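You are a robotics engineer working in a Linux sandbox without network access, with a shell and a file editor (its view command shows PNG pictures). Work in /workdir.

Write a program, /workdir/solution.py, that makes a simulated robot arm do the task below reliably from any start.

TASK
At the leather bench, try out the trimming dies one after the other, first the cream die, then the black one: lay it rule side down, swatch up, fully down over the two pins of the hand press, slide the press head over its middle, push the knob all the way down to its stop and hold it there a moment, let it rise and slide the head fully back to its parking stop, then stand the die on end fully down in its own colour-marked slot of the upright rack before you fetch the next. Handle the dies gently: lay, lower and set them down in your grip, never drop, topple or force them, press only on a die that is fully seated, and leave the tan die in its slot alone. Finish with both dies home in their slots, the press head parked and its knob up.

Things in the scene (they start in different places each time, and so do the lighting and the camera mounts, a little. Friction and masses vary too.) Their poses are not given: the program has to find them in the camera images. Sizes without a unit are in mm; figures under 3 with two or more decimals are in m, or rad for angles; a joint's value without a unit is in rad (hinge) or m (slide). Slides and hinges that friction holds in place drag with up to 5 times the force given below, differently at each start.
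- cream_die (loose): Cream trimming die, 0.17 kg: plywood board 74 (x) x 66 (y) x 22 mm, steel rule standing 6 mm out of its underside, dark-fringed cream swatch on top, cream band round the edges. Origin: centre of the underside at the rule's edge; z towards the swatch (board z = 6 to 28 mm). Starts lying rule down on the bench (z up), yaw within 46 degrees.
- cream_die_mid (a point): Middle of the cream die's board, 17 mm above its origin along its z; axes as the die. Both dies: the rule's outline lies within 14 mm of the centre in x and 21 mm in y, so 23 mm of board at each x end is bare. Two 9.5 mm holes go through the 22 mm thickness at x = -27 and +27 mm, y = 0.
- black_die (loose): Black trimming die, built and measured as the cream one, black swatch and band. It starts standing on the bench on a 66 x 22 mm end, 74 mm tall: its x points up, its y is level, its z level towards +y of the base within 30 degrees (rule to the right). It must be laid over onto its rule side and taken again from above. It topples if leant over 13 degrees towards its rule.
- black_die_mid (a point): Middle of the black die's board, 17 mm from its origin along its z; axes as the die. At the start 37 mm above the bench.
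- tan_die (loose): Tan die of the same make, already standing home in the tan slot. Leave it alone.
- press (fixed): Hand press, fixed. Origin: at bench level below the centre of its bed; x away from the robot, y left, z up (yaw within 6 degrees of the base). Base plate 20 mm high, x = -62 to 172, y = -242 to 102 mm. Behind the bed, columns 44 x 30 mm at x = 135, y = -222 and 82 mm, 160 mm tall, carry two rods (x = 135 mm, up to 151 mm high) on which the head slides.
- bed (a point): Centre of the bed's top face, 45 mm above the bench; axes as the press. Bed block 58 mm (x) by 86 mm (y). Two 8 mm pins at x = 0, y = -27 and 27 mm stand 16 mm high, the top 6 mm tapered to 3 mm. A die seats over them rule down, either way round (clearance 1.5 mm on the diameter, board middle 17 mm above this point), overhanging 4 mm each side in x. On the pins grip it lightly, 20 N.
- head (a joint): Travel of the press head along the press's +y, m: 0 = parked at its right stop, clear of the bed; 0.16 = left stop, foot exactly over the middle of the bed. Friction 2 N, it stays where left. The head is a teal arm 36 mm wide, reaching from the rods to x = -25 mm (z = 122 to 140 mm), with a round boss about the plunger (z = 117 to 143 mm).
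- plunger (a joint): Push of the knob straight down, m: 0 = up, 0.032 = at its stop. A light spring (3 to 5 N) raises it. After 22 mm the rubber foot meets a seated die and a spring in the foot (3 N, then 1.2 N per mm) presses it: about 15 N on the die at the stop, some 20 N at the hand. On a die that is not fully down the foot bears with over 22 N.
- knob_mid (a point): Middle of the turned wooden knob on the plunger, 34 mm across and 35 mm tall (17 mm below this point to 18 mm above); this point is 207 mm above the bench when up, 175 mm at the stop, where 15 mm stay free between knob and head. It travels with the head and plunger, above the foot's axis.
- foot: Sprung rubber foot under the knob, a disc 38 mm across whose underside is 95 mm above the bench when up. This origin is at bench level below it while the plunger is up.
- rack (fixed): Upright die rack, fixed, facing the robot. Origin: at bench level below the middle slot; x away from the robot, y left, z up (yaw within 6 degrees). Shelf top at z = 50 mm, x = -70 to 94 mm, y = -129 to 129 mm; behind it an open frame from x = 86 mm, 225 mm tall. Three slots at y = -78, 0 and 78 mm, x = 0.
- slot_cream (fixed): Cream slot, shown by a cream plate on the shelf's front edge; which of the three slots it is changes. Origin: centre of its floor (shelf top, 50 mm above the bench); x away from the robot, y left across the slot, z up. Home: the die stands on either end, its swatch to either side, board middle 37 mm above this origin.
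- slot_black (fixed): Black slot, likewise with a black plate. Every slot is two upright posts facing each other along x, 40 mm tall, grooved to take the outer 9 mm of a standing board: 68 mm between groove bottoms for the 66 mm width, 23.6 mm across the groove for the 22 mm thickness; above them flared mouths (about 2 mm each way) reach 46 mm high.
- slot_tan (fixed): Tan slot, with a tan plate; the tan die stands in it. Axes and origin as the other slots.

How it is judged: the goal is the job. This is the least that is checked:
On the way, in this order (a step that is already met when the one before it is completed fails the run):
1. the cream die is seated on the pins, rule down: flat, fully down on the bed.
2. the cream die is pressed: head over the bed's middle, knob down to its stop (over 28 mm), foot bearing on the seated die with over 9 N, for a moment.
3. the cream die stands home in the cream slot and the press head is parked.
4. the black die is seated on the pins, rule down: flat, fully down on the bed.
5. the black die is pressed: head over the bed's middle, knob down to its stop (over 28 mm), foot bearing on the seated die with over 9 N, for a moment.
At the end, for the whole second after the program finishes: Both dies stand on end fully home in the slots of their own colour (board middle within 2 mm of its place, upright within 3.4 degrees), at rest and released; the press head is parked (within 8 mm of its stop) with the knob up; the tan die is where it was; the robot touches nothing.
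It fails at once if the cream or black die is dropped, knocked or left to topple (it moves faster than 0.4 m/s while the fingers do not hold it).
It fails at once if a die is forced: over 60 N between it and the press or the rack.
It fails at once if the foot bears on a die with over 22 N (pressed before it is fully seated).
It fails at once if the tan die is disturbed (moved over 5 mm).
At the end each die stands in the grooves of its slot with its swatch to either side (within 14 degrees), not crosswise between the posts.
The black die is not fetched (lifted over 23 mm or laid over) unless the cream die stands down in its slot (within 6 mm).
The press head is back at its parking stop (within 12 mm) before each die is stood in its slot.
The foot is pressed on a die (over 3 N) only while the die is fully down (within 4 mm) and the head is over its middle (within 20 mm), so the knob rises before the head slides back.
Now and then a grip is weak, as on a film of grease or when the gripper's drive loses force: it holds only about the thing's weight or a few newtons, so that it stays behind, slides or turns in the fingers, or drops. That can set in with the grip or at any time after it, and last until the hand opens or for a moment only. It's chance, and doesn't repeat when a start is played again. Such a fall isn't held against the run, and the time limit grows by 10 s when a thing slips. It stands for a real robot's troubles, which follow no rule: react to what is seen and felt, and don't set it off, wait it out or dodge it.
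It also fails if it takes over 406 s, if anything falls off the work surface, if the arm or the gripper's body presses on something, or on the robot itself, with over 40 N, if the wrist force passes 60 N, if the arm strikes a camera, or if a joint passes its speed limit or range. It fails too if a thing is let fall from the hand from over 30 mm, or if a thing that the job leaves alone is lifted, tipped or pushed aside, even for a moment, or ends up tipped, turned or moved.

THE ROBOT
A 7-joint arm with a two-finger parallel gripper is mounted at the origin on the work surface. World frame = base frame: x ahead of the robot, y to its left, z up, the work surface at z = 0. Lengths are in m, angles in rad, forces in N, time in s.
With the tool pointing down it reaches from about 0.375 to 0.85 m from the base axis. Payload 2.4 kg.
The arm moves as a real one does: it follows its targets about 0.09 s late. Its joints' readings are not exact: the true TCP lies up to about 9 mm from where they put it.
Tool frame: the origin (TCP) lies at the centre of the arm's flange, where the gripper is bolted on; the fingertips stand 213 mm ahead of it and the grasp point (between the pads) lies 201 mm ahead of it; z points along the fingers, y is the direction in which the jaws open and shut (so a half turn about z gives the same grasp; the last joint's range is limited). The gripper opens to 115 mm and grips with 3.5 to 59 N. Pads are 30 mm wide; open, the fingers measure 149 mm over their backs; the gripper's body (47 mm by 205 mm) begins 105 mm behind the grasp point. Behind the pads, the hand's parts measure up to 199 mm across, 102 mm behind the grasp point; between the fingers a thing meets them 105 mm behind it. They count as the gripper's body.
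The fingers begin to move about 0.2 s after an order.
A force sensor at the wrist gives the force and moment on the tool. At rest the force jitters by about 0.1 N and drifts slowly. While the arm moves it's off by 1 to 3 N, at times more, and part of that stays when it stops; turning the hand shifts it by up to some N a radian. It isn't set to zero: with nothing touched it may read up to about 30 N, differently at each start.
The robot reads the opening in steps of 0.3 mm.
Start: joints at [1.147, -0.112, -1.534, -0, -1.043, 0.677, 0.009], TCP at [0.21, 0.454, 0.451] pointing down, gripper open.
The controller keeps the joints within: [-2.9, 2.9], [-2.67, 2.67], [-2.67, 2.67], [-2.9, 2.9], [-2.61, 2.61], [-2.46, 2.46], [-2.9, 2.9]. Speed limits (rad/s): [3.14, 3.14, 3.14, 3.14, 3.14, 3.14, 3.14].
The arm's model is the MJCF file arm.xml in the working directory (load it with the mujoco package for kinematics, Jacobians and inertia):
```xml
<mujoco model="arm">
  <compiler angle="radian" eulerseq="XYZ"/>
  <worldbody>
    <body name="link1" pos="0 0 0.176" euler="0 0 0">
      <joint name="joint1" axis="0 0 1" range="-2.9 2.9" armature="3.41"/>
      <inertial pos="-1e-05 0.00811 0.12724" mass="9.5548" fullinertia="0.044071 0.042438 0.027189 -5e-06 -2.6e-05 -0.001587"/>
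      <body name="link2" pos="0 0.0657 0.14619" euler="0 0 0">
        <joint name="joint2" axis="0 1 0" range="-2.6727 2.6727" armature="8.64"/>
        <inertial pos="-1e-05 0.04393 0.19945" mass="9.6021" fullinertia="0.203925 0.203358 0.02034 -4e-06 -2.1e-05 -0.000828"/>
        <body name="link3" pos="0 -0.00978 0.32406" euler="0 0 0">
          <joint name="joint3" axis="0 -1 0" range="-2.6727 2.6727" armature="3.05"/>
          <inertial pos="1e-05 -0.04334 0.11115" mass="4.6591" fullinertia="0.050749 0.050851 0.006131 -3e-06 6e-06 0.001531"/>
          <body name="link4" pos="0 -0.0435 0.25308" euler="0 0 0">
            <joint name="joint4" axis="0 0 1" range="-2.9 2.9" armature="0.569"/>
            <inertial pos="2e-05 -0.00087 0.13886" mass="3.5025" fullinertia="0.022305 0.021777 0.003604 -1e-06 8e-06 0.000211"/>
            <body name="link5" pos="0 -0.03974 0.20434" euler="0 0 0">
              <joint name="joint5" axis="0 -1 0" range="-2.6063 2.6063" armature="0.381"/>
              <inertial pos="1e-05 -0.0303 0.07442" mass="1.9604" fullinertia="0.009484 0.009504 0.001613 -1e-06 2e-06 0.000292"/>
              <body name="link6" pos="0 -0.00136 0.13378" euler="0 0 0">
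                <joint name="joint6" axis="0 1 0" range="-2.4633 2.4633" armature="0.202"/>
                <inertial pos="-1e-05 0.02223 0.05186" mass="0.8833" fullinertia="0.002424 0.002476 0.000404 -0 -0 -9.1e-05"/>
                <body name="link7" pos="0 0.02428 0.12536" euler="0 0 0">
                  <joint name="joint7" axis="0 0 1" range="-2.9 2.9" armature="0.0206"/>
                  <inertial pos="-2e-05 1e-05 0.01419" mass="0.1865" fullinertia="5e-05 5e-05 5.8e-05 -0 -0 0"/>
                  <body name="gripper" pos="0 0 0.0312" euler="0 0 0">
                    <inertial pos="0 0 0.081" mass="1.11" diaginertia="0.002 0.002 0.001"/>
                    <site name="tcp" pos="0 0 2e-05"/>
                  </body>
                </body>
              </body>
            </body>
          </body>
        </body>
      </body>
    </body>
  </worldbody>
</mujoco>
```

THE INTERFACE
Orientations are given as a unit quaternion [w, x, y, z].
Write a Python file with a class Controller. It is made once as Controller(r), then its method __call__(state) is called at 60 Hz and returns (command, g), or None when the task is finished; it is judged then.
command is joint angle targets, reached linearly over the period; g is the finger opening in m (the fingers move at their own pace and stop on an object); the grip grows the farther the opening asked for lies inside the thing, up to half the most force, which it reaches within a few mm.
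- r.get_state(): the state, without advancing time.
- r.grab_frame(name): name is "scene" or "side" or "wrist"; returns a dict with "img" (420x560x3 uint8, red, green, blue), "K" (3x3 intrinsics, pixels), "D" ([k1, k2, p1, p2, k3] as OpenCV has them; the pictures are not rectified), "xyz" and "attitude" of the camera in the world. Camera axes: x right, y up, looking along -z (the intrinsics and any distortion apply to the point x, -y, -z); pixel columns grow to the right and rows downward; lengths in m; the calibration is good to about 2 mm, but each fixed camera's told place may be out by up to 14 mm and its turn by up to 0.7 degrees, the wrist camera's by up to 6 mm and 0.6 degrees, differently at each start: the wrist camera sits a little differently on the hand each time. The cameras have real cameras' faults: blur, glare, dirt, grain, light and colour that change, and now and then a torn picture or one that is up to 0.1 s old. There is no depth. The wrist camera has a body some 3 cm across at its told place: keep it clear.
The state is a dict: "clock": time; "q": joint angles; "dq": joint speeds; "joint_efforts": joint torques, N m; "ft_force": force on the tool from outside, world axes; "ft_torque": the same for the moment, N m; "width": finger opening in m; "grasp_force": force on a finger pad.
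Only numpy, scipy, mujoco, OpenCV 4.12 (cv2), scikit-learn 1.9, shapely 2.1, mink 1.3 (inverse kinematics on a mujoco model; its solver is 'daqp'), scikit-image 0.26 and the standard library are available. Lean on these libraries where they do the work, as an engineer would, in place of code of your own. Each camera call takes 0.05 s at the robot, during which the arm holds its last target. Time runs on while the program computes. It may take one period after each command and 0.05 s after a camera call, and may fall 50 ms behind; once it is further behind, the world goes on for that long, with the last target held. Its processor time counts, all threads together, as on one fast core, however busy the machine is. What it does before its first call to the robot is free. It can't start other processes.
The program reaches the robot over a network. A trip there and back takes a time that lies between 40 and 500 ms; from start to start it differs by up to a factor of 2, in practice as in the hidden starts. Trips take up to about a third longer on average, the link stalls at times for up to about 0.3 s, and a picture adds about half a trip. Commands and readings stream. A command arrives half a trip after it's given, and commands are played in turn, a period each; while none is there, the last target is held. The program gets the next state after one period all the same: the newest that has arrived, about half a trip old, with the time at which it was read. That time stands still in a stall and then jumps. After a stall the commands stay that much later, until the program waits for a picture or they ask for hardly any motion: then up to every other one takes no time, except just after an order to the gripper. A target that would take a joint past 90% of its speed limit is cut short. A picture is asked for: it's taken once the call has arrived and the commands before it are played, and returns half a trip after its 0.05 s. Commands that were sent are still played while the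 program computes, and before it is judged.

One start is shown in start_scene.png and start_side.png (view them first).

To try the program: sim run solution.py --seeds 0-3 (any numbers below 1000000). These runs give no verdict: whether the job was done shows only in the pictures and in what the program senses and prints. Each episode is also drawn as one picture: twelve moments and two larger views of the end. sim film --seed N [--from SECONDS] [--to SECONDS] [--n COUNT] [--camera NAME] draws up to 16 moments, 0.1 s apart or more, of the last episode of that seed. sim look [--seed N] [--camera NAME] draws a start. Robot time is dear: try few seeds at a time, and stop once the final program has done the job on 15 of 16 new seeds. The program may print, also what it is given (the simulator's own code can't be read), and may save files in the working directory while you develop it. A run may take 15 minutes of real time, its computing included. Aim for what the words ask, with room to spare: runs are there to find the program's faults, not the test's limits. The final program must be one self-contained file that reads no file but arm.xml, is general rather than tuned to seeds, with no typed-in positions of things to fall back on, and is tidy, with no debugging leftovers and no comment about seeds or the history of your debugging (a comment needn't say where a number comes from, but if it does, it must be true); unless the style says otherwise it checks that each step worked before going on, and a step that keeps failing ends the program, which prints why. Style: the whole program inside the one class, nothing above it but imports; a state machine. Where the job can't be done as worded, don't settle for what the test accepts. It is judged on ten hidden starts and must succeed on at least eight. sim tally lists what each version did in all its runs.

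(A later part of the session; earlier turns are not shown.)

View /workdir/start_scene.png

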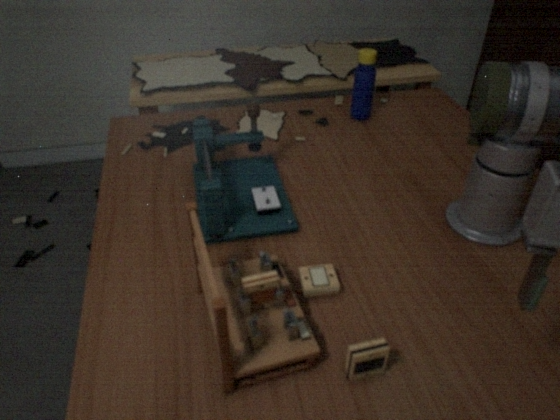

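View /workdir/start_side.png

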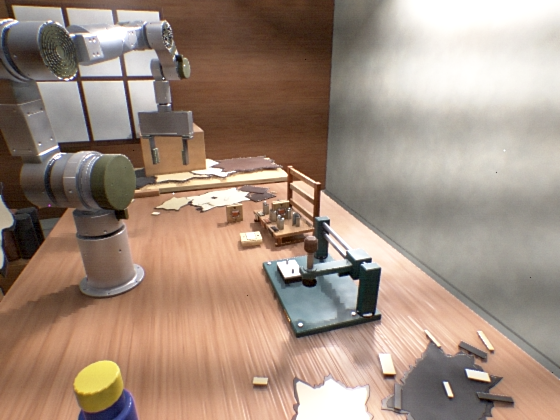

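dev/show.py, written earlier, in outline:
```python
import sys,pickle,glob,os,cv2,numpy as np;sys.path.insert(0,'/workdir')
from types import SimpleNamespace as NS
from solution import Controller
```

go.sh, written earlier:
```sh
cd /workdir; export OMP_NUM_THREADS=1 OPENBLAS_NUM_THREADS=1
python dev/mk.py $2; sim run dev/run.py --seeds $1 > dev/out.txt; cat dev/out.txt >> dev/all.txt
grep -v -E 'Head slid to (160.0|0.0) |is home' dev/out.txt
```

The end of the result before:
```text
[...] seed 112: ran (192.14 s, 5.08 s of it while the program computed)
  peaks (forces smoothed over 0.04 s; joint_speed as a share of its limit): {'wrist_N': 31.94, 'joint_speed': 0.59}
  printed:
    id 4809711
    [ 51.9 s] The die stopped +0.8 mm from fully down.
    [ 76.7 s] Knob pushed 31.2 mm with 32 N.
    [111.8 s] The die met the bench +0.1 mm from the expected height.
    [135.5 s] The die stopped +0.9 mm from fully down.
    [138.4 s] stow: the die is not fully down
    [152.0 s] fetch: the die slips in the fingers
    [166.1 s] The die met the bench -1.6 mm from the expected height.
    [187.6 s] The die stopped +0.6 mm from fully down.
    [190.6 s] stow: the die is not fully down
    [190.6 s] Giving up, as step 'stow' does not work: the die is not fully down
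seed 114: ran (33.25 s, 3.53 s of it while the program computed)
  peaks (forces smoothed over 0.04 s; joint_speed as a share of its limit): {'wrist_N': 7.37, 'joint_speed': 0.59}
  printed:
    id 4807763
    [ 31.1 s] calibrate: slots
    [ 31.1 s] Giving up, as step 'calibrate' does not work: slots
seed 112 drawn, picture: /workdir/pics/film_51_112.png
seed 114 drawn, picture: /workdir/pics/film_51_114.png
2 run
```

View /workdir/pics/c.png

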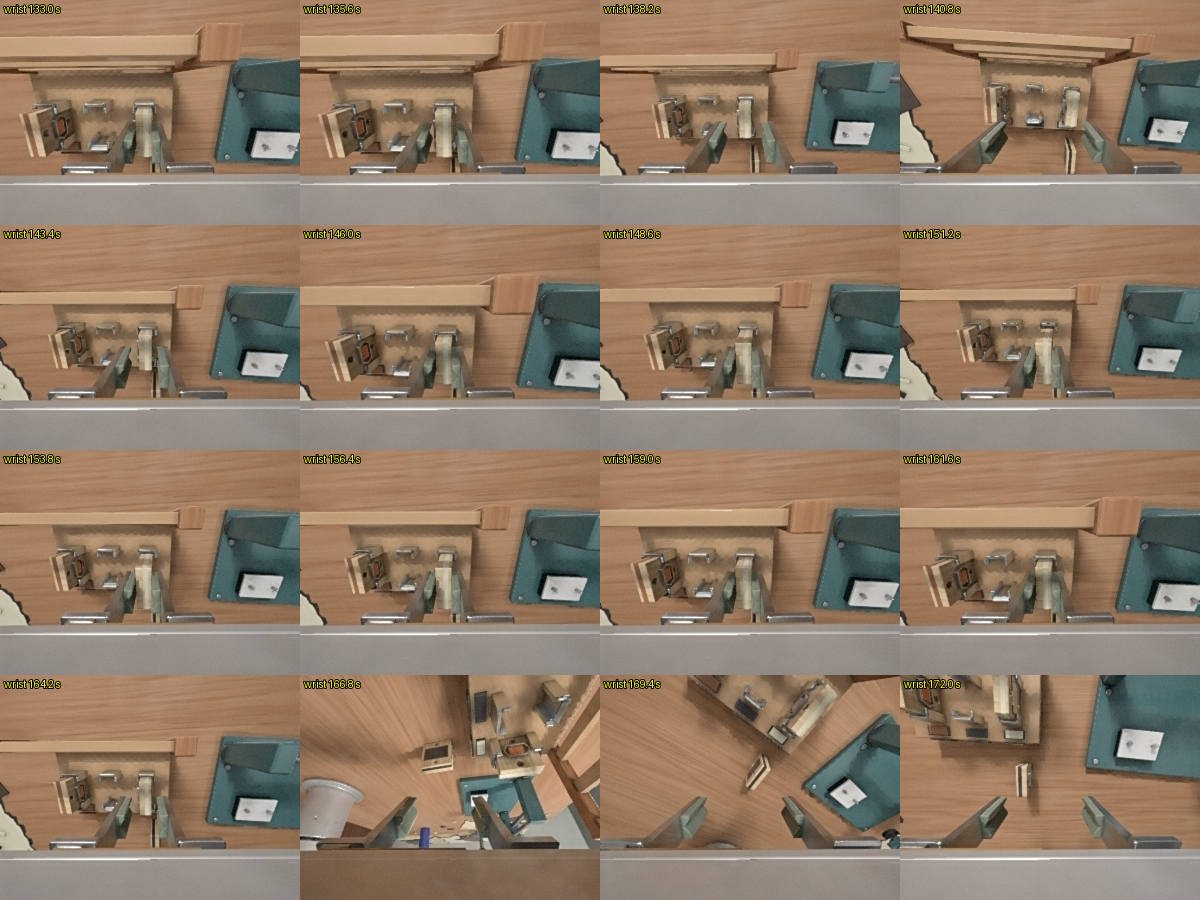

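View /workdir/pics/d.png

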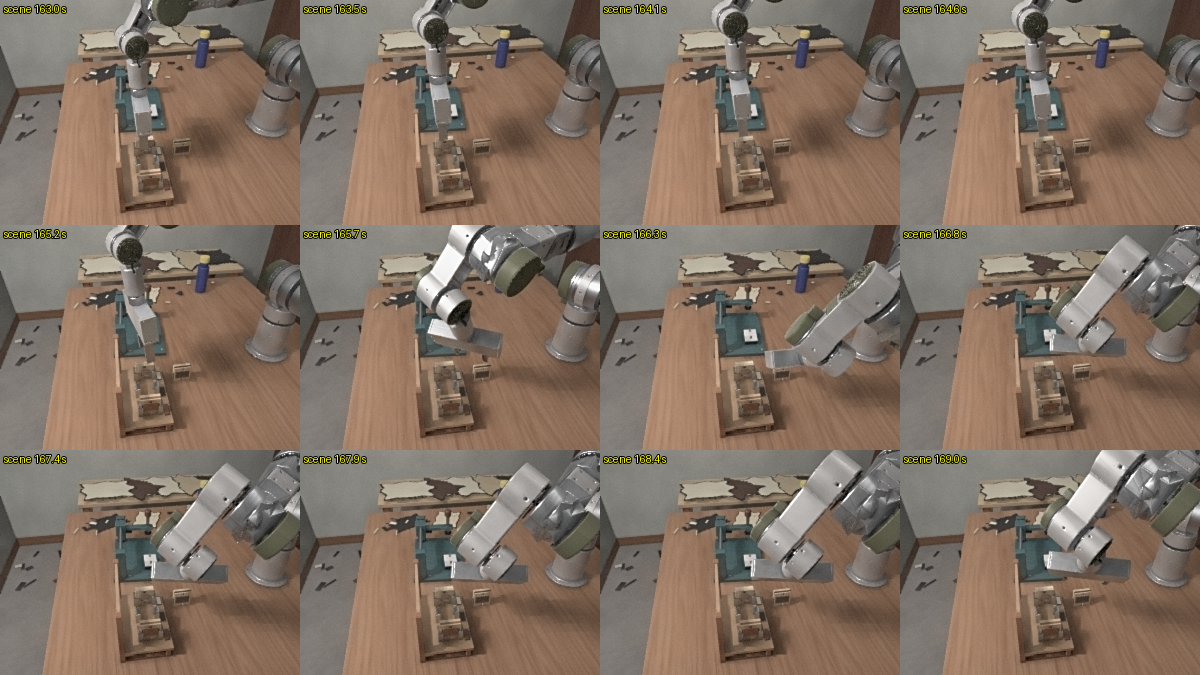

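```bash
cd /workdir; export OMP_NUM_THREADS=1; python dev/show.py 4809711 | tail -22; python dev/show.py 4809711 '[21,22,23,24,25,26,31,32]'; cp pics/a.png pics/b.png; python dev/show.py 4807763 '[1,2,7,8,9,10]' f
python - <<'E'
import sys;sys.path.insert(0,'dev')
from show import *
D,c,V=load('4807763');print([(f[0],round(f[4],2),(np.linalg.inv(D['things']['rack'])@f[3])[:3,3].round(3)) for f in D['F'][-6:]]);print(D['txt'])
# force deviation in free moves
for id in ['4809711','7766287','7743469','7741672','7820497']:
    D,c,V=load(id);L=np.array(D['L']);v=abs(np.diff(L[:,8:15],axis=0)).max(1)*60;mv=np.r_[0,v>.02].astype(int);e=np.flatnonzero(np.diff(mv));F=np.array([np.convolve(L[:,k],np.ones(4)/4,'same') for k in(15,16,17)]).T
    r=[(np.linalg.norm(F[a:b]-F[a],axis=1).max().round(1),L[a,0].round(),v[a:b].max().round(1)) for a,b in zip(e[::2],e[1::2]) if v[a:b].max()>.8];print(id,np.array(sorted(r)[-4:]).tolist())
E
```

View /workdir/pics/b.png

View /workdir/pics/a.png

```text
 114.3     decide cream fetch stow
 117.2     confirm v19 0.76 d=[ 0.5 -0.1 -0. ] turn 0.9
 122.5     grip v20 [0.74, 0.76, 2] d=[-0.4 -0.1 -0.4] rot [ 0.   0.  -0.2] F=29.5 w=21.8 g=19.0
 126.1     grip v21 [0.74, 0.75, 2] d=[ 0.1 -0.1 -0.4] rot [0.1 0.  0. ] F=29.5 w=21.8 g=19.0
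 135.5 The die stopped +0.9 mm from fully down.
 138.4     confirm v22 0.68 d=[ 3.9  0.  -0.3] turn 0.8
 138.4 stow: the die is not fully down
 142.8     decide cream fetch stow
 144.1     confirm v25 0.66 d=[ 3.2 -0.5 -0.2] turn 0.3
 152.0     grip v26 [0.48, 0.57, 14] d=[7.8 0.5 3.9] rot [ 0.5  0.5 -0.1] F=29.1 w=22.4 g=19.0
 152.0 fetch: the die slips in the fingers
 155.8     grip v27 [0.58, 0.66, 14] d=[-0.5 -0.7 -0.1] rot [ 0.4 -0.1 -0.1] F=29.1 w=22.4 g=19.0
 166.1 The die met the bench -1.6 mm from the expected height.
 168.7     confirm v28 0.77 d=[ 3.5  0.2 -0. ] turn 0.5
 168.7     decide cream fetch stow
 170.0     confirm v29 0.76 d=[0.1 0.  0.1] turn 0.1
 175.5     grip v30 [0.72, 0.72, 2] d=[-0.1 -0.2 -0.1] rot [ 0.   0.  -0.2] F=29.5 w=21.8 g=19.0
 178.5     grip v31 [0.74, 0.75, 2] d=[ 0.   0.1 -0.4] rot [ 0. -0. -0.] F=29.5 w=21.8 g=19.0
 187.6 The die stopped +0.6 mm from fully down.
 190.6     confirm v32 0.68 d=[ 4.1  0.  -0.3] turn 0.8
 190.6 stow: the die is not fully down
 190.6 Giving up, as step 'stow' does not work: the die is not fully down
[('tan', np.float64(0.53), array([-0.  ,  0.08,  0.09])), ('tan', np.float64(0.8), array([-0.  ,  0.08,  0.09])), ('tan', np.float64(0.18), array([-0.  ,  0.  ,  0.09])), ('tan', np.float64(0.19), array([-0.  ,  0.  ,  0.09])), ('tan', np.float64(0.15), array([-0.  , -0.08,  0.09])), ('tan', np.float64(0.17), array([-0.  , -0.08,  0.09]))]
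[(6.8167, "    adjust {'press': 0.81, 'rack': 0.72, 'cream': 0.7, 'black': 0.76} [0.0, 0.8, -2.4, -4.1, 0.5, -1.0, 0.2, -6.2, 5.4, -3.5, 1.8, -1.6, -0.7]"), (31.0833, "    adjust {'press': 0.87, 'rack': 0.72, 'cream': 0.73, 'black': 0.84} [-0.1, -1.9, -2.6, -3.6, 0.9, -0.8, 0.1, -6.8, 5.3, -3.3, 3.8, 1.0, -0.8]"), (31.0833, 'calibrate: slots'), (31.0833, "Giving up, as step 'calibrate' does not work: slots")]
4809711 [[3.5, 0.0, 1.4], [3.6, 24.0, 0.9], [4.7, 115.0, 1.4], [5.1, 101.0, 1.3]]
7766287 [[3.9, 9.0, 1.9], [4.3, 136.0, 1.4], [4.4, 247.0, 1.3], [4.6, 112.0, 1.3]]
7743469 [[4.3, 236.0, 1.3], [4.4, 14.0, 1.8], [4.4, 103.0, 1.3], [5.1, 249.0, 1.3]]
7741672 [[5.1, 228.0, 1.8], [6.1, 12.0, 1.9], [6.6, 116.0, 1.3], [7.1, 40.0, 0.8]]
7820497 [[3.6, 22.0, 0.9], [3.7, 112.0, 1.3], [4.2, 249.0, 1.2], [4.7, 0.0, 1.3]]
```

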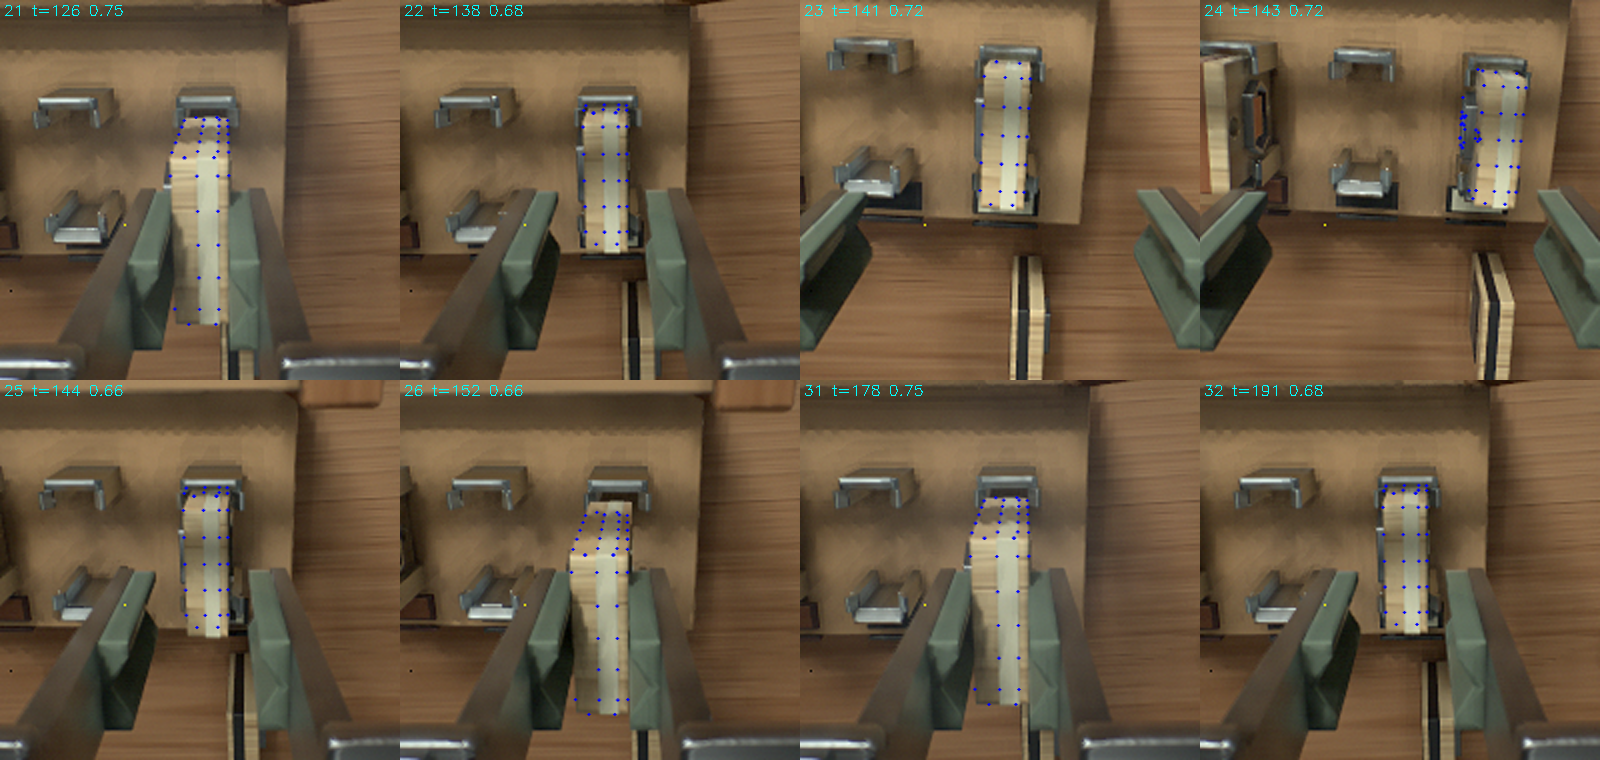

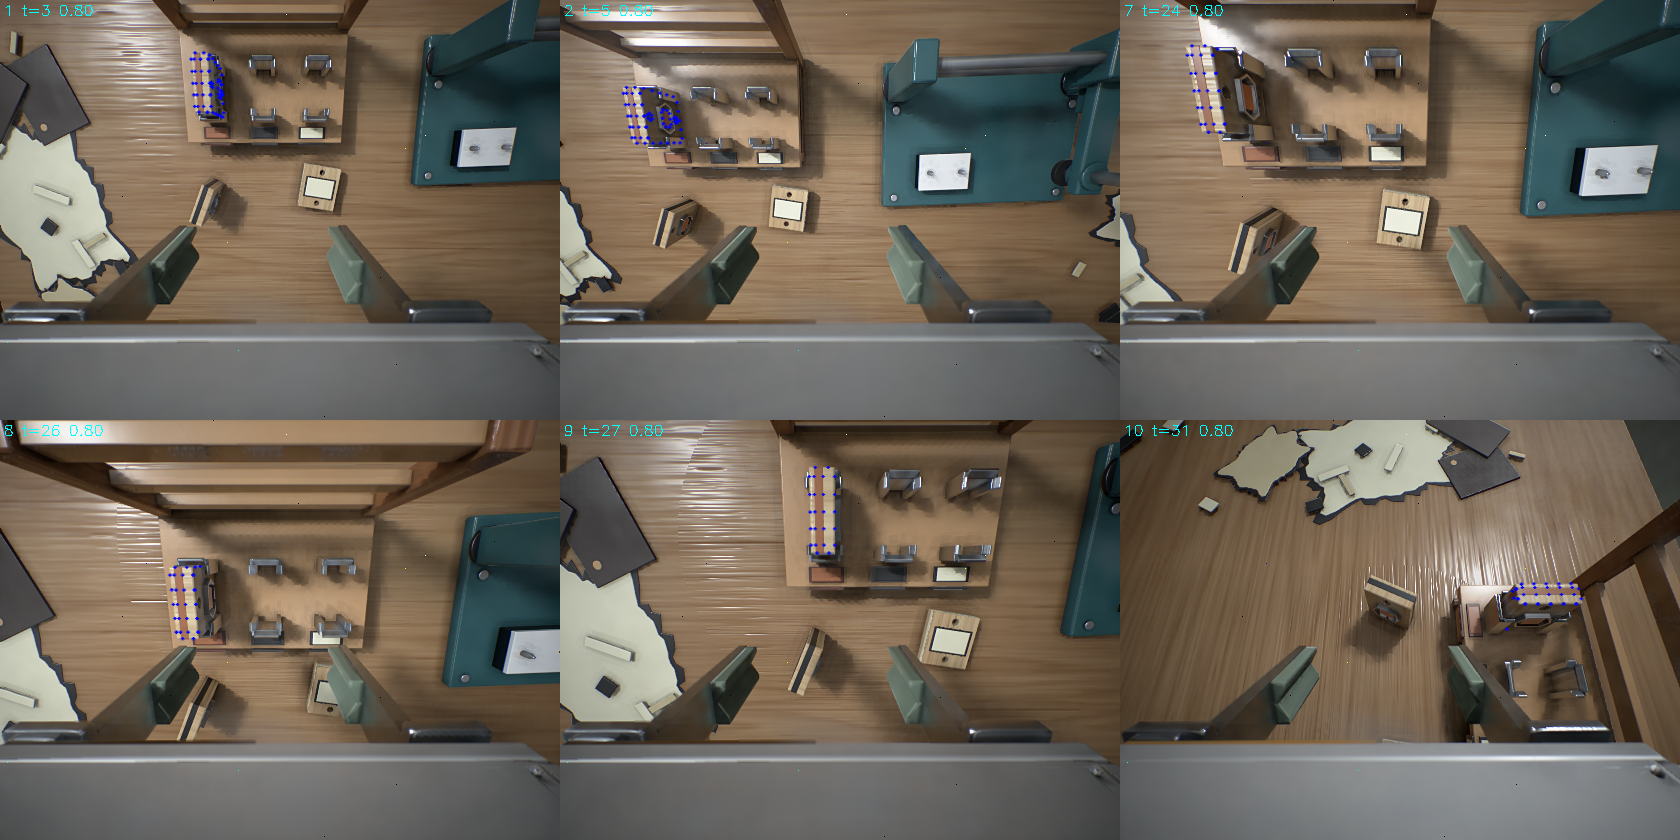

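```bash
cd /workdir; export OMP_NUM_THREADS=1; cat > dev/replay.py <<'E'
import sys;sys.path.insert(0,'dev')
from show import *
D,c,V=load('4809711');v=V[22];c.things=dict(v.things);c.to_do=['black'];c.task='turn';c.q=v.q;c.state={'width':v.width,'q':v.q};c.target=c.hand()
g,o,t=c.plan_grasp();goal=c.backed_off(c.things['black']@g);R=c.route_to(goal,o);print(t,o,len(R),c.target[:3,3]*1e3,goal[:3,3]*1e3,c.angles(goal),(np.linalg.inv(c.things['rack'])@c.things['black'])[:3,3]*1e3)
a=c.target;S=c.scene_boxes()
for b in R:
    P=c.between(a,b,21);J=c.follow(P,c.q);a=b;c.q=J[-1]
    for p,q in zip(P,J):
        G=np.array([[c.gap((p@h)[None],s[None]) for s in S] for h in c.hand_boxes(o)]);i,j=np.unravel_index(G.argmin(),G.shape)
        print((p[:3,3]*1e3).round(),q,'gap %.0f hand box %d vs'%(G.min()*1e3,i),(np.linalg.inv(c.things['rack'])@S[j])[:3,3].round(3))
E
python dev/replay.py
```

```text
turn 0.084 2 [599.79 119.09 176.7 ] [449.7  159.92  72.57] [1.54 0.   0.87] [-151.18  -97.09   37.  ]
[600. 119. 177.] [ 0.2   0.24 -1.34  0.01 -0.94  0.64  0.26] gap 41 hand box 1 vs [ 0.   -0.08  0.09]
[592. 121. 177.] [ 0.2   0.26 -1.31  0.01 -0.95  0.68  0.18] gap 40 hand box 1 vs [ 0.   -0.08  0.09]
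[585. 123. 177.] [ 0.21  0.29 -1.27  0.01 -0.96  0.72  0.1 ] gap 39 hand box 1 vs [ 0.   -0.08  0.09]
[577. 125. 177.] [ 0.22  0.32 -1.24  0.01 -0.96  0.76  0.03] gap 39 hand box 1 vs [ 0.   -0.08  0.09]
[570. 127. 177.] [ 0.23  0.35 -1.21 -0.   -0.97  0.8  -0.03] gap 38 hand box 1 vs [ 0.   -0.08  0.09]
[562. 129. 177.] [ 0.25  0.38 -1.18 -0.02 -0.97  0.84 -0.1 ] gap 38 hand box 1 vs [ 0.   -0.08  0.09]
[555. 131. 177.] [ 0.27  0.41 -1.16 -0.04 -0.98  0.88 -0.16] gap 37 hand box 1 vs [ 0.   -0.08  0.09]
[547. 133. 177.] [ 0.3   0.43 -1.13 -0.06 -0.98  0.91 -0.22] gap 37 hand box 1 vs [ 0.   -0.08  0.09]
[540. 135. 177.] [ 0.33  0.45 -1.12 -0.09 -0.98  0.94 -0.27] gap 36 hand box 1 vs [ 0.   -0.08  0.09]
[532. 137. 177.] [ 0.36  0.47 -1.1  -0.12 -0.99  0.97 -0.33] gap 36 hand box 1 vs [ 0.   -0.08  0.09]
[525. 140. 177.] [ 0.39  0.49 -1.1  -0.15 -0.99  0.99 -0.38] gap 35 hand box 1 vs [ 0.   -0.08  0.09]
[517. 142. 177.] [ 0.43  0.5  -1.1  -0.19 -1.    1.   -0.43] gap 35 hand box 1 vs [ 0.   -0.08  0.09]
[510. 144. 177.] [ 0.47  0.51 -1.1  -0.23 -1.01  1.01 -0.48] gap 35 hand box 1 vs [ 0.   -0.08  0.09]
[502. 146. 177.] [ 0.52  0.51 -1.11 -0.27 -1.02  1.02 -0.53] gap 34 hand box 1 vs [ 0.   -0.08  0.09]
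[495. 148. 177.] [ 0.56  0.51 -1.13 -0.31 -1.03  1.02 -0.57] gap 34 hand box 1 vs [ 0.   -0.08  0.09]
[487. 150. 177.] [ 0.61  0.51 -1.15 -0.35 -1.04  1.01 -0.61] gap 34 hand box 1 vs [ 0.   -0.08  0.09]
[480. 152. 177.] [ 0.65  0.51 -1.18 -0.4  -1.05  1.   -0.65] gap 39 hand box 1 vs [ 0.   -0.08  0.09]
[472. 154. 177.] [ 0.7   0.5  -1.22 -0.44 -1.06  0.98 -0.68] gap 44 hand box 1 vs [ 0.   -0.08  0.09]
[465. 156. 177.] [ 0.76  0.49 -1.25 -0.48 -1.07  0.97 -0.71] gap 50 hand box 1 vs [ 0.   -0.08  0.09]
[457. 158. 177.] [ 0.81  0.48 -1.3  -0.52 -1.09  0.94 -0.73] gap 55 hand box 1 vs [ 0.   -0.08  0.09]
[450. 160. 177.] [ 0.86  0.46 -1.35 -0.56 -1.1   0.92 -0.75] gap 61 hand box 1 vs [ 0.   -0.08  0.09]
[450. 160. 177.] [ 0.86  0.46 -1.35 -0.56 -1.1   0.92 -0.75] gap 61 hand box 1 vs [ 0.   -0.08  0.09]
[450. 160. 171.] [ 0.86  0.47 -1.35 -0.56 -1.1   0.92 -0.74] gap 56 hand box 1 vs [-0.03 -0.08  0.07]
[450. 160. 166.] [ 0.86  0.47 -1.35 -0.56 -1.1   0.91 -0.74] gap 56 hand box 1 vs [-0.03 -0.08  0.07]
[450. 160. 161.] [ 0.86  0.48 -1.36 -0.55 -1.09  0.91 -0.73] gap 55 hand box 1 vs [-0.03  0.    0.07]
[450. 160. 156.] [ 0.86  0.49 -1.36 -0.55 -1.09  0.9  -0.73] gap 55 hand box 1 vs [-0.03  0.    0.07]
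[450. 160. 151.] [ 0.86  0.49 -1.36 -0.55 -1.09  0.9  -0.72] gap 55 hand box 1 vs [-0.03  0.    0.07]
[450. 160. 145.] [ 0.86  0.5  -1.37 -0.55 -1.08  0.89 -0.72] gap 55 hand box 1 vs [-0.03 -0.08  0.07]
[450. 160. 140.] [ 0.86  0.5  -1.37 -0.55 -1.08  0.89 -0.71] gap 55 hand box 1 vs [-0.03 -0.08  0.07]
[450. 160. 135.] [ 0.86  0.51 -1.37 -0.55 -1.08  0.88 -0.71] gap 55 hand box 1 vs [-0.03 -0.08  0.07]
[450. 160. 130.] [ 0.86  0.52 -1.38 -0.54 -1.07  0.88 -0.71] gap 53 hand box 2 vs [0.   0.08 0.09]
[450. 160. 125.] [ 0.86  0.52 -1.38 -0.54 -1.07  0.88 -0.7 ] gap 48 hand box 2 vs [0.   0.08 0.09]
[450. 160. 119.] [ 0.86  0.53 -1.38 -0.54 -1.07  0.87 -0.7 ] gap 43 hand box 2 vs [0.   0.08 0.09]
[450. 160. 114.] [ 0.86  0.53 -1.38 -0.54 -1.06  0.87 -0.69] gap 39 hand box 2 vs [0.   0.08 0.09]
[450. 160. 109.] [ 0.86  0.54 -1.38 -0.54 -1.06  0.86 -0.69] gap 35 hand box 2 vs [0.   0.08 0.09]
[450. 160. 104.] [ 0.86  0.55 -1.39 -0.54 -1.05  0.86 -0.68] gap 31 hand box 2 vs [0.   0.08 0.09]
[450. 160.  99.] [ 0.86  0.56 -1.39 -0.54 -1.05  0.86 -0.68] gap 27 hand box 2 vs [0.   0.08 0.09]
[450. 160.  93.] [ 0.86  0.56 -1.39 -0.53 -1.05  0.85 -0.67] gap 23 hand box 2 vs [0.   0.08 0.09]
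[450. 160.  88.] [ 0.86  0.57 -1.39 -0.53 -1.04  0.85 -0.67] gap 20 hand box 2 vs [0.   0.08 0.09]
[450. 160.  83.] [ 0.86  0.58 -1.39 -0.53 -1.04  0.85 -0.67] gap 19 hand box 1 vs [0.01 0.   0.02]
[450. 160.  78.] [ 0.85  0.58 -1.39 -0.53 -1.03  0.84 -0.66] gap 19 hand box 1 vs [0.01 0.   0.02]
[450. 160.  73.] [ 0.85  0.59 -1.4  -0.53 -1.03  0.84 -0.66] gap 19 hand box 1 vs [0.01 0.   0.02]
```

```bash
cd /workdir && md5sum solution.py && cat -n solution.py | sed -n 1,480p
```

```bash
cd /workdir && cat -n solution.py | sed -n 480,880p
```

```bash
cd /workdir && cat -n solution.py | sed -n 880,1300p; cat dev/ed.py dev/go.sh dev/show.py; ls dev dev/logs
```

```text
0d94b36104f6f9668b75cd57bedb8e1b  solution.py
     1	import itertools
     2	from collections import Counter, deque
     3	from types import SimpleNamespace
     4	
     5	import cv2
     6	import mink
     7	import mujoco
     8	import numpy as np
     9	from scipy.interpolate import CubicSpline
    10	from scipy.ndimage import gaussian_filter1d
    11	from scipy.optimize import least_squares
    12	from scipy.spatial.transform import Rotation
    13	
    14	
    15	class Controller:
    16	    """Tries out the cream and the black trimming die in the hand press and racks them.
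    17	
    18	    A state machine: each state is a generator method that yields once per control period and
    19	    returns the name of the next state. Things are located by fitting edge models to wrist
    20	    pictures, and the same fit calibrates the camera mount and the joint readings.
    21	
    22	    Poses are 4x4 matrices in metres; model dimensions are written in millimetres. The hand's
    23	    frame lies at the grasp point and a die's frame at the middle of its board.
    24	    """
    25	
    26	    RATE = 60
    27	    GRASP_POINT = 0.201
    28	    MAX_OPENING = 0.115
    29	    UP = np.array([0.0, 0.0, 1.0])
    30	    DIE_HALF = np.array([0.037, 0.033, 0.011])
    31	    SLOT_Y = (-0.078, 0.0, 0.078)
    32	    HEAD_TRAVEL = 0.16
    33	    KNOB_MID, KNOB_TOP, KNOB_STROKE = 0.207, 0.225, 0.032
    34	    LIGHT_GRIP, FULL_GRIP = 20.0, 59.0  # N, both pads together
    35	    GRIP_STIFFNESS = 40e3  # N on a pad per metre of opening asked for
    36	    COMFORTABLE_JOINTS = (2.0, 1.5, 2.35, 1.2, 2.0, 2.0, 2.65)
    37	    MAX_SETBACKS = 5
    38	    FAIR_FIT, GOOD_FIT = 0.42, 0.56  # share of a model's edges that a picture shows
    39	    STEP, DARK, BRIGHT = 0, -1, 1  # edge kinds: any step, or darker or brighter on the inner side
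    40	
    41	    class Setback(Exception):
    42	        """A step did not work; the machine goes on in state `then` (None: give up)."""
    43	
    44	        def __init__(self, why, then=None):
    45	            super().__init__(why)
    46	            self.then = then
    47	
    48	    def __init__(self, r):
    49	        cv2.setNumThreads(1)
    50	        self.robot = r
    51	        self.model = mujoco.MjModel.from_xml_path("arm.xml")
    52	        self.data = mujoco.MjData(self.model)
    53	        self.config = mink.Configuration(self.model)
    54	        self.reach_task = mink.FrameTask("tcp", "site", position_cost=1.0, orientation_cost=0.5)
    55	        self.posture_task = mink.PostureTask(self.model, 1e-3 * np.array([0, 1, 1, 1, 1, 1, 0]))
    56	        self.posture_task.set_target(np.array([0, 0.1, -1.45, 0, -1.0, 0.6, 0]))
    57	        self.limits = [mink.ConfigurationLimit(self.model, min_distance_from_limits=0.08)]
    58	        self.edges = {"press": self.press_edges(), "rack": self.rack_edges()}
    59	        self.edges.update({name: self.die_edges(name) for name in ("cream", "black", "tan")})
    60	
    61	        self.calibration = np.zeros(13)  # camera shift, camera turn, joint offsets
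    62	        self.things = {}                 # name -> pose
    63	        self.slots = {}                  # colour -> y of its slot in the rack
    64	        self.head = 0.0                  # travel of the press head
    65	        self.to_do = ["cream", "black"]
    66	        self.pressed = set()
    67	        self.grip = None                 # pose of the held die in the hand
    68	        self.grip_width = None
    69	        self.firm = None                 # least force on a pad in a sound grip
    70	        self.task = None                 # what the die is being fetched for
    71	        self.sweep = []                  # pictures of the survey
    72	        self.view = None                 # the latest picture
    73	        self.setbacks = Counter()
    74	
    75	        self.state = self.q = self.target = None
    76	        self.opening = self.MAX_OPENING
    77	        self.forces = deque(maxlen=4)
    78	        self.free_force = None           # force reading when the hand was last known to be free
    79	        self.stale = 0                   # periods for which no new reading has come
    80	        self.empty = 0                   # periods for which the pads have felt nothing
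    81	        self.machine = self.run()
    82	
    83	    def __call__(self, state):
    84	        self.stale = self.stale + 1 if self.state and state["clock"] == self.state["clock"] else 0
    85	        self.state = state
    86	        self.forces.append(np.array(state["ft_force"]))
    87	        try:
    88	            next(self.machine)
    89	        except StopIteration:
    90	            return None
    91	        return self.q, self.opening
    92	
    93	    # ------------------------------------------------------------------ states
    94	
    95	    def run(self):
    96	        self.q = np.array(self.state["q"])
    97	        self.target = self.hand()
    98	        name = "survey"
    99	        while name != "done":
   100	            try:
   101	                name = yield from getattr(self, name)()
   102	            except self.Setback as setback:
   103	                self.say(f"{name}: {setback}")
   104	                self.setbacks[name, self.die] += 1
   105	                if setback.then is None or self.setbacks[name, self.die] >= self.MAX_SETBACKS:
   106	                    self.say(f"Giving up, as step '{name}' does not work: {setback}")
   107	                    return
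   108	                name = setback.then
   109	        self.say("Both dies are tried out and home, and the press is parked.")
   110	
   111	    def survey(self):
   112	        """Sweep the bench from above and find the press, the rack and the two dies."""
   113	        views = []
   114	        for bearing in (0.75, 0.4, 0.05, -0.3):
   115	            yield from self.travel(self.hand_pose((0.505 * np.cos(bearing), 0.505 * np.sin(bearing), 0.27)))
   116	            views.append((yield from self.picture()))
   117	        self.things.clear()
   118	        standing = self.pose((0, 0, 0.037), (0, -np.pi / 2, 0))
   119	        for name, rest, height, yaws in (
   120	                ("press", np.eye(4), 0.045, range(-8, 9, 2)),
   121	                ("rack", np.eye(4), 0.051, range(-8, 9, 2)),
   122	                ("cream", self.pose((0, 0, 0.017)), 0.028, range(-54, 55, 6)),
   123	                ("black", standing, 0.074, range(-126, -53, 6))):
   124	            found = [self.fit(name, [view], guess, (8, 8, 5, 0.5, 0.5, 5))
   125	                     for view in views for guess in self.detect(name, view, rest, height, yaws)
   126	                     if name in ("press", "rack") or self.on_open_bench(guess)]
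   127	            pose, score = max(found, key=lambda f: f[1], default=(None, 0))
   128	            if score < self.FAIR_FIT:
   129	                raise self.Setback(f"cannot find the {name}", "survey")
   130	            yaw = Rotation.from_matrix(pose[:3, :3] @ rest[:3, :3].T).as_rotvec()[2]
   131	            self.things[name] = self.pose((*pose[:2, 3], 0), (0, 0, yaw)) @ rest
   132	        self.sweep = views
   133	        self.adjust(views, (9, 6, 4))
   134	        return "calibrate"
   135	
   136	    def calibrate(self):
   137	        """Look from the attitudes the work needs, then fit the camera, the joints and the things."""
   138	        press, rack, quarter = self.things["press"], self.things["rack"], np.pi / 2
   139	        views = []
   140	        for frame, place, yaw, tilt in (
   141	                (press, (0, 0.01, 0.13), -quarter, 0),
   142	                (press, (-0.01, 0.01, 0.14), -quarter, -0.7),
   143	                (press, (-0.01, 0, 0.13), quarter, 0),
   144	                (rack, (-0.12, -0.078, 0.17), 0, 0),
   145	                (rack, (-0.04, 0, 0.17), 0, 0),
   146	                (rack, (-0.12, 0.078, 0.17), 0, 0),
   147	                (rack, (-0.17, 0, 0.15), quarter, -0.6)):
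   148	            yield from self.travel(frame @ self.hand_pose(place, yaw, tilt))
   149	            views.append((yield from self.picture()))
   150	        scores = self.adjust(self.sweep + views, (7, 5, 3, 2))
   151	        if min(scores.values()) < self.FAIR_FIT:
   152	            raise self.Setback(f"the pictures do not agree ({scores})", "survey")
   153	        self.read_slots(self.sweep + views)
   154	        return "decide"
   155	
   156	    def decide(self):
   157	        """Choose the next step from where the current die is and whether it has been pressed."""
   158	        yield
   159	        if not self.to_do:
   160	            return "finish"
   161	        die = self.things[self.die]
   162	        axis, sign = self.upward_axis(die)
   163	        if self.die not in self.pressed:
   164	            if self.is_at(die, self.seat_pose(die)):
   165	                return "slide_head_in"
   166	            self.task = "seat" if (axis, sign) == (2, 1) else "turn"
   167	        elif self.is_at(die, self.home_pose(die)):
   168	            self.say(f"The {self.die} die is home.")
   169	            self.to_do.pop(0)
   170	            return "decide"
   171	        else:
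   172	            self.task = "stow" if axis == 0 else "turn"
   173	        return "fetch"
   174	
   175	    def fetch(self):
   176	        """Take a close look at the die, grip it and lift it clear."""
   177	        grasp, opening, task = self.plan_grasp()
   178	        if task != self.task:
   179	            self.setbacks["room", self.die] += 1
   180	            if self.setbacks["room", self.die] >= self.MAX_SETBACKS:
   181	                raise self.Setback("moving the die does not make room for the grip")
   182	            self.task = task
   183	        self.opening = opening
   184	        yield from self.travel(self.backed_off(self.things[self.die] @ grasp))
   185	        yield from self.confirm_die((3, 3, 1, 0.7, 0.7, 3))
   186	        self.free_force = self.force()
   187	        die = self.things[self.die]
   188	        goal = die @ grasp
   189	        yield from self.move(self.backed_off(goal, 0.035), speed=0.1)
   190	        yield from self.move(goal, speed=0.04, limit=12)
   191	        meets_pins = self.task == "seat" or self.is_at(die, self.seat_pose(die))
   192	        width = 2 * self.DIE_HALF @ abs(grasp[:3, 1])
   193	        yield from self.close(width, light=meets_pins)
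   194	        self.grip = np.linalg.inv(self.hand()) @ die
   195	        self.grip[1, 3] = 0  # the fingers centre it
   196	        yield from self.draw_out(die)
   197	        yield from self.lift(0.06 if self.is_between_posts(die) else 0.025)
   198	        shift, turn = yield from self.check_grip()
   199	        if shift > 0.004 or turn > 0.09 or self.grip_is_weak():
   200	            held = self.hand() @ self.grip
   201	            if held[2, 3] - die[2, 3] < 0.004 and self.difference(held, die)[1] < 0.09:
   202	                yield from self.release()
   203	                raise self.Setback("the die stayed behind", "search")
   204	            raise self.Setback("the die slips in the fingers", "set_down")
   205	        return self.task
   206	
   207	    def turn(self):
   208	        """Lay a standing die over, or stand a lying one on end, on a free part of the bench."""
   209	        yield from self.put_on_bench([self.turned_up(np.linalg.inv(self.grip))], 0.022)
   210	        return "decide"
   211	
   212	    def set_down(self):
   213	        """Put the die on the bench whichever way up is easiest, to take a fresh grip."""
   214	        ups = [s * np.eye(3)[k] for k in range(3) for s in (1, -1)]
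   215	        ups.sort(key=lambda up: (self.grip[:3, :3] @ up)[2])
   216	        yield from self.put_on_bench(ups[:2], 0.04)
   217	        return "decide"
   218	
   219	    def seat(self):
   220	        """Lower the die over the pins until it is flat on the bed."""
   221	        yield from self.insert("press", self.seat_pose, entry=0.010)
   222	        return "decide"
   223	
   224	    def stow(self):
   225	        """Lower the die into the grooves of its slot until it stands on the shelf."""
   226	        yield from self.insert("rack", self.home_pose, entry=0.046)
   227	        return "decide"
   228	
   229	    def slide_head_in(self):
   230	        yield from self.slide_head(self.HEAD_TRAVEL, "slide_head_in")
   231	        return "press_knob"
   232	
   233	    def press_knob(self):
   234	        """Push the knob to its stop with the closed fingertips, hold it and let it rise."""
   235	        touch = self.knob_pose(self.KNOB_TOP + 0.012)
   236	        above = self.raised(touch, 0.008)
   237	        yield from self.move(above, speed=0.08)
   238	        self.opening = 0.0
   239	        yield from self.wait(0.8)
   240	        zero = yield from self.tare()
   241	        early = yield from self.feel(-self.UP, 0.008 + 0.022, 0.012, 11, zero)
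   242	        stopped = not early and (yield from self.feel(-self.UP, 0.025, 0.006, 25, zero))
   243	        if stopped:
   244	            yield from self.hold_force(-self.UP, 27, 1.2, zero)
   245	        stroke = touch[2, 3] - self.hand()[2, 3]
   246	        self.say(f"Knob pushed {stroke * 1e3:.1f} mm with {(self.force() - zero)[2]:.0f} N.")
   247	        yield from self.move(above, speed=0.025, limit=np.inf)
   248	        if early:
   249	            raise self.Setback("the foot met the die too early", "park_head")
   250	        if not stopped or stroke < self.KNOB_STROKE - 0.003:
   251	            raise self.Setback("the knob did not reach its stop", "slide_head_in")
   252	        self.pressed.add(self.die)
   253	        return "park_head"
   254	
   255	    def park_head(self):
   256	        yield from self.slide_head(0.0, "park_head")
   257	        return "decide" if self.die in self.pressed else "search"
   258	
   259	    def search(self):
   260	        """Let go, and look for a die that is not where it should be."""
   261	        guesses = [self.things[self.die]]
   262	        if self.grip is not None:
   263	            guesses.append(self.hand() @ self.grip)
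   264	            self.grip = None
   265	        self.opening = min(self.MAX_OPENING, max(self.opening, self.state["width"] + 0.016))
   266	        yield from self.wait(0.7)
   267	        if self.target[2, 3] < 0.2:
   268	            yield from self.move(self.backed_off(self.target), speed=0.07, limit=np.inf)
   269	        self.opening = self.MAX_OPENING
   270	        self.things[self.die] = yield from self.find_lost_die(guesses)
   271	        return "decide"
   272	
   273	    def finish(self):
   274	        yield from self.move(self.raised(self.target, 0.05))
   275	        yield from self.wait(0.3)
   276	        return "done"
   277	
   278	    def say(self, text):
   279	        print(f"[{self.state['clock']:5.1f} s] {text}")
   280	
   281	    @property
   282	    def die(self):
   283	        return self.to_do[0] if self.to_do else None
   284	
   285	    # ------------------------------------------------------------------ handling
   286	
   287	    def close(self, width, light):
   288	        """Close gently on a die of this width, with a light or with the full grip."""
   289	        yield from self.ramp_opening(width + 0.003, 0.06)
   290	        yield from self.ramp_opening(width - (0.00025 if light else 0.003), 0.012)
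   291	        yield from self.wait(0.8)
   292	        for _ in range(4 * light):
   293	            missing = self.LIGHT_GRIP / 2 - self.state["grasp_force"]
   294	            if -3 < missing < 1.5:
   295	                break
   296	            self.opening -= missing / self.GRIP_STIFFNESS
   297	            yield from self.wait(0.8)
   298	        self.grip_width, self.empty = self.state["width"], 0
   299	        self.firm = 0.75 * (self.LIGHT_GRIP if light else self.FULL_GRIP) / 2
   300	        if abs(self.grip_width - width) > 0.003 or self.grip_is_weak():
   301	            yield from self.release()
   302	            raise self.Setback("no firm grip on the die", "decide")
   303	
   304	    def grip_is_weak(self):
   305	        return self.state["grasp_force"] < self.firm
   306	
   307	    def ramp_opening(self, opening, speed):
   308	        steps = int(abs(opening - self.opening) / speed * self.RATE) + 2
   309	        for self.opening in np.linspace(self.opening, opening, steps):
   310	            yield
   311	
   312	    def release(self):
   313	        """Open the fingers and draw them back along their length."""
   314	        self.grip = None
   315	        yield from self.ramp_opening(self.grip_width + 0.003, 0.02)
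   316	        yield from self.ramp_opening(self.grip_width + 0.016, 0.05)
   317	        yield from self.wait(0.4)
   318	        yield from self.move(self.backed_off(self.target), speed=0.07)
   319	
   320	    def draw_out(self, die):
   321	        """Bring a die that lies close under the rack's shelf into the open before lifting it."""
   322	        if self.gap(die @ self.die_boxes(), self.floor_boxes()[:1]) > 0.005:
   323	            return
   324	        rack = self.things["rack"]
   325	        shelf = rack @ self.box((-75, 94), (-135, 135), (0, 50))[None]
   326	        outward = -rack[:3, 0]
   327	        for distance in np.arange(0, 0.05, 0.005):
   328	            if self.gap(self.pose(outward * distance) @ die @ self.die_boxes(), shelf) > 0.004:
   329	                break
   330	        if distance:
   331	            yield from self.move(self.pose(outward * (distance + 0.005) + 0.002 * self.UP) @ self.target, speed=0.02)
   332	
   333	    def lift(self, height):
   334	        """Raise the held die, slowly and giving way sideways until it is nearly clear."""
   335	        zero = yield from self.tare()
   336	        if (yield from self.feel(self.UP, height - 0.012, 0.015, 25, zero, give=True)):
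   337	            yield from self.ease_off(self.UP)
   338	            yield from self.release()
   339	            raise self.Setback("the die is stuck", "decide")
   340	        yield from self.move(self.raised(self.target, 0.012))
   341	
   342	    def put_on_bench(self, ups, hover):
   343	        """Set the held die down with one of these axes of its own upwards, from `hover` above."""
   344	        place = self.plan_place(ups)
   345	        yield from self.travel(self.raised(place, hover) @ np.linalg.inv(self.grip))
   346	        shift, turn = yield from self.check_grip()
   347	        goal = place @ np.linalg.inv(self.grip)
   348	        if shift > 0.004 or turn > 0.09:
   349	            if turn > 0.35 or self.clearance(goal, self.grip_width, False) < 0.001 or not self.reachable(goal):
   350	                raise self.Setback("the die slips in the fingers", "set_down")
   351	            self.say("The die has shifted in the fingers; allowing for it.")
   352	        yield from self.move(self.raised(goal, hover - 0.002), speed=0.04)
   353	        zero = yield from self.tare()
   354	        touched = False
   355	        for distance, speed in ((hover - 0.006, 0.014), (0.008, 0.0035)):
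   356	            touched = touched or (yield from self.feel(-self.UP, distance, speed, 3.5, zero))
   357	        yield from self.wait(0.35)
   358	        yield from self.ease_off(-self.UP)
   359	        short = self.hand()[2, 3] - goal[2, 3]
   360	        self.say(f"The die met the bench {short * 1e3:+.1f} mm from the expected height.")
   361	        if abs(short) > 0.003 or self.grip_is_weak():
   362	            yield from self.check_grip()
   363	            place = self.hand() @ self.grip
   364	            level = abs(place[2, :3]).max() > np.cos(0.1)
   365	            if not level or self.gap(place @ self.die_boxes(), self.floor_boxes()[:1]) > 0.004 and not touched:
   366	                yield from self.lift(0.025)
   367	                raise self.Setback("the die is not flat on the bench", "set_down")
   368	        self.things[self.die] = place
   369	        yield from self.release()
   370	        yield from self.confirm_die((3, 3, 1, 0.7, 0.7, 3))
   371	
   372	    def insert(self, fixture, destination, entry):
   373	        """Lower the held die into a fixture that it first meets `entry` above its destination."""
   374	        across_bed = fixture == "press" and abs(self.grip[1, 1]) > 0.7
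   375	        place = destination(self.hand_pose((0, 0, 0), -np.pi / 2 * across_bed) @ self.grip)
   376	        yield from self.travel(self.raised(place, entry + 0.015) @ np.linalg.inv(self.grip))
   377	        offset = np.zeros(3)
   378	        for attempt in range(5):
   379	            shift, turn = yield from self.check_grip()
   380	            self.sight(fixture)
   381	            place = destination(place)
   382	            goal = self.pose(offset) @ place @ np.linalg.inv(self.grip)
   383	            if shift > 0.006 or turn > 0.12 or self.clearance(goal, self.grip_width, False) < 0.002:
   384	                raise self.Setback("the die slips in the fingers", "set_down")
   385	            yield from self.move(self.raised(goal, entry + 0.004), speed=0.03, limit=10)
   386	            zero = yield from self.tare()
   387	            inside = entry - 0.011
   388	            for height, speed, limit in ((inside, 0.004, 6), (min(0.004, inside), 0.014, 9), (-0.004, 0.004, 7)):
   389	                distance = self.target[2, 3] - goal[2, 3] - height
   390	                if (yield from self.feel(-self.UP, distance, speed, limit, zero, give=True)):
   391	                    break
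   392	            yield from self.hold_force(-self.UP, 7, 0.7, zero, give=True)
   393	            short, push = self.hand()[2, 3] - goal[2, 3], (self.force() - zero) * (1, 1, 0)
   394	            self.say(f"The die stopped {short * 1e3:+.1f} mm from fully down.")
   395	            if short < min(0.0045, 0.35 * entry):
   396	                yield from self.ease_off(-self.UP)
   397	                self.things[self.die] = place
   398	                yield from self.release()
   399	                yield from self.confirm_die((2, 2, 1, 1, 1, 2))
   400	                if not self.is_at(self.things[self.die], place):
   401	                    raise self.Setback("the die is not fully down", "search")
   402	                return
   403	            if np.linalg.norm(push) > 1:
   404	                offset += 0.001 * push / np.linalg.norm(push)
   405	            elif attempt:
   406	                offset = 0.002 * np.array([np.cos(2.1 * attempt), np.sin(2.1 * attempt), 0])
   407	            yield from self.lift(max(0.015, entry + 0.012 - short))
   408	        raise self.Setback("the die does not go in", "set_down")
   409	
   410	    def slide_head(self, travel, retry):
   411	        """Take the knob loosely between the fingers and push the head along to a stop."""
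   412	        self.opening = 0.06
   413	        yield from self.travel(self.knob_pose(self.KNOB_TOP + 0.025))
   414	        yield from self.wait(0.5)
   415	        self.free_force = self.force()
   416	        yield from self.move(self.knob_pose(self.KNOB_MID + 0.003), speed=0.05, limit=12)
   417	        yield from self.ramp_opening(0.026, 0.04)
   418	        yield from self.wait(0.6)
   419	        width, felt = self.state["width"], self.state["grasp_force"]
   420	        self.opening = width + 0.003
   421	        yield from self.wait(0.5)
   422	        stopped = False
   423	        if felt > 2:
   424	            along = self.things["press"][:3, 1] * (1 if travel else -1)
   425	            zero = yield from self.tare()
   426	            yield from self.feel(along, abs(travel - self.head) - 0.002, 0.045, 22, zero, give=True)
   427	            stopped = yield from self.feel(along, 0.028, 0.008, 17, zero, give=True)
   428	            yield from self.wait(0.3)
   429	            in_press = np.linalg.inv(self.things["press"]) @ self.hand()
   430	            self.head = float(np.clip(in_press[1, 3] + self.HEAD_TRAVEL, 0, self.HEAD_TRAVEL))
   431	            stopped = stopped and abs(self.head - travel) < 0.003
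   432	            self.say(f"Head slid to {self.head * 1e3:.1f} mm.")
   433	            yield from self.ease_off(along)
   434	        self.opening = 0.06
   435	        yield from self.wait(0.6)
   436	        yield from self.move(self.knob_pose(self.KNOB_TOP + 0.025), speed=0.08)
   437	        if not stopped:
   438	            why = "the head did not reach its stop" if felt > 2 else "the knob is not up between the fingers"
   439	            raise self.Setback(why, retry)
   440	        self.head = travel
   441	
   442	    # ------------------------------------------------------------------ planning
   443	
   444	    def seat_pose(self, die):
   445	        """The pose of a die on the pins, the way round that is nearer to `die`."""
   446	        return self.nearest(die, [self.things["press"] @ self.pose((0, 0, 0.062), (0, 0, a))
   447	                                  for a in (np.pi / 2, -np.pi / 2)])
   448	
   449	    def home_pose(self, die, colour=None):
   450	        """The pose of a die in its slot, the way round that is nearest to `die`."""
   451	        slot = self.things["rack"] @ self.pose((0, self.slots[colour or self.die], 0.087))
   452	        return self.nearest(die, [slot @ self.pose(turn=(0, 0, a)) @ self.pose(turn=(0, b, 0))
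   453	                                  for a, b in itertools.product((np.pi / 2, -np.pi / 2), repeat=2)])
   454	
   455	    def knob_pose(self, height):
   456	        return self.things["press"] @ self.hand_pose((0, self.head - self.HEAD_TRAVEL, height))
   457	
   458	    def is_at(self, die, place):
   459	        shift, turn = self.difference(die, place)
   460	        return shift < 0.003 and turn < 0.06
   461	
   462	    def is_between_posts(self, die):
   463	        x, y, z = (np.linalg.inv(self.things["rack"]) @ die)[:3, 3]
   464	        return abs(x) < 0.02 and abs(y) < 0.1 and z < 0.125
   465	
   466	    def on_open_bench(self, die):
   467	        x, y, _ = (np.linalg.inv(self.things["rack"]) @ die)[:3, 3]
   468	        u, v, _ = (np.linalg.inv(self.things["press"]) @ die)[:3, 3]
   469	        return not (-0.08 < x < 0.11 and abs(y) < 0.14) and not (-0.07 < u < 0.18 and -0.25 < v < 0.11)
   470	
   471	    def upward_axis(self, die):
   472	        axis = int(abs(die[2, :3]).argmax())
   473	        return axis, int(np.sign(die[2, axis]))
   474	
   475	    def turned_up(self, grasp):
   476	        """The axis of the die that is to point up after a quarter turn about the jaw axis."""
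   477	        towards_hand = -grasp[:3, 2].copy()
   478	        towards_hand[self.upward_axis(self.things[self.die])[0]] = 0
   479	        axis = abs(towards_hand).argmax()
   480	        return np.eye(3)[axis] * np.sign(towards_hand[axis])
```

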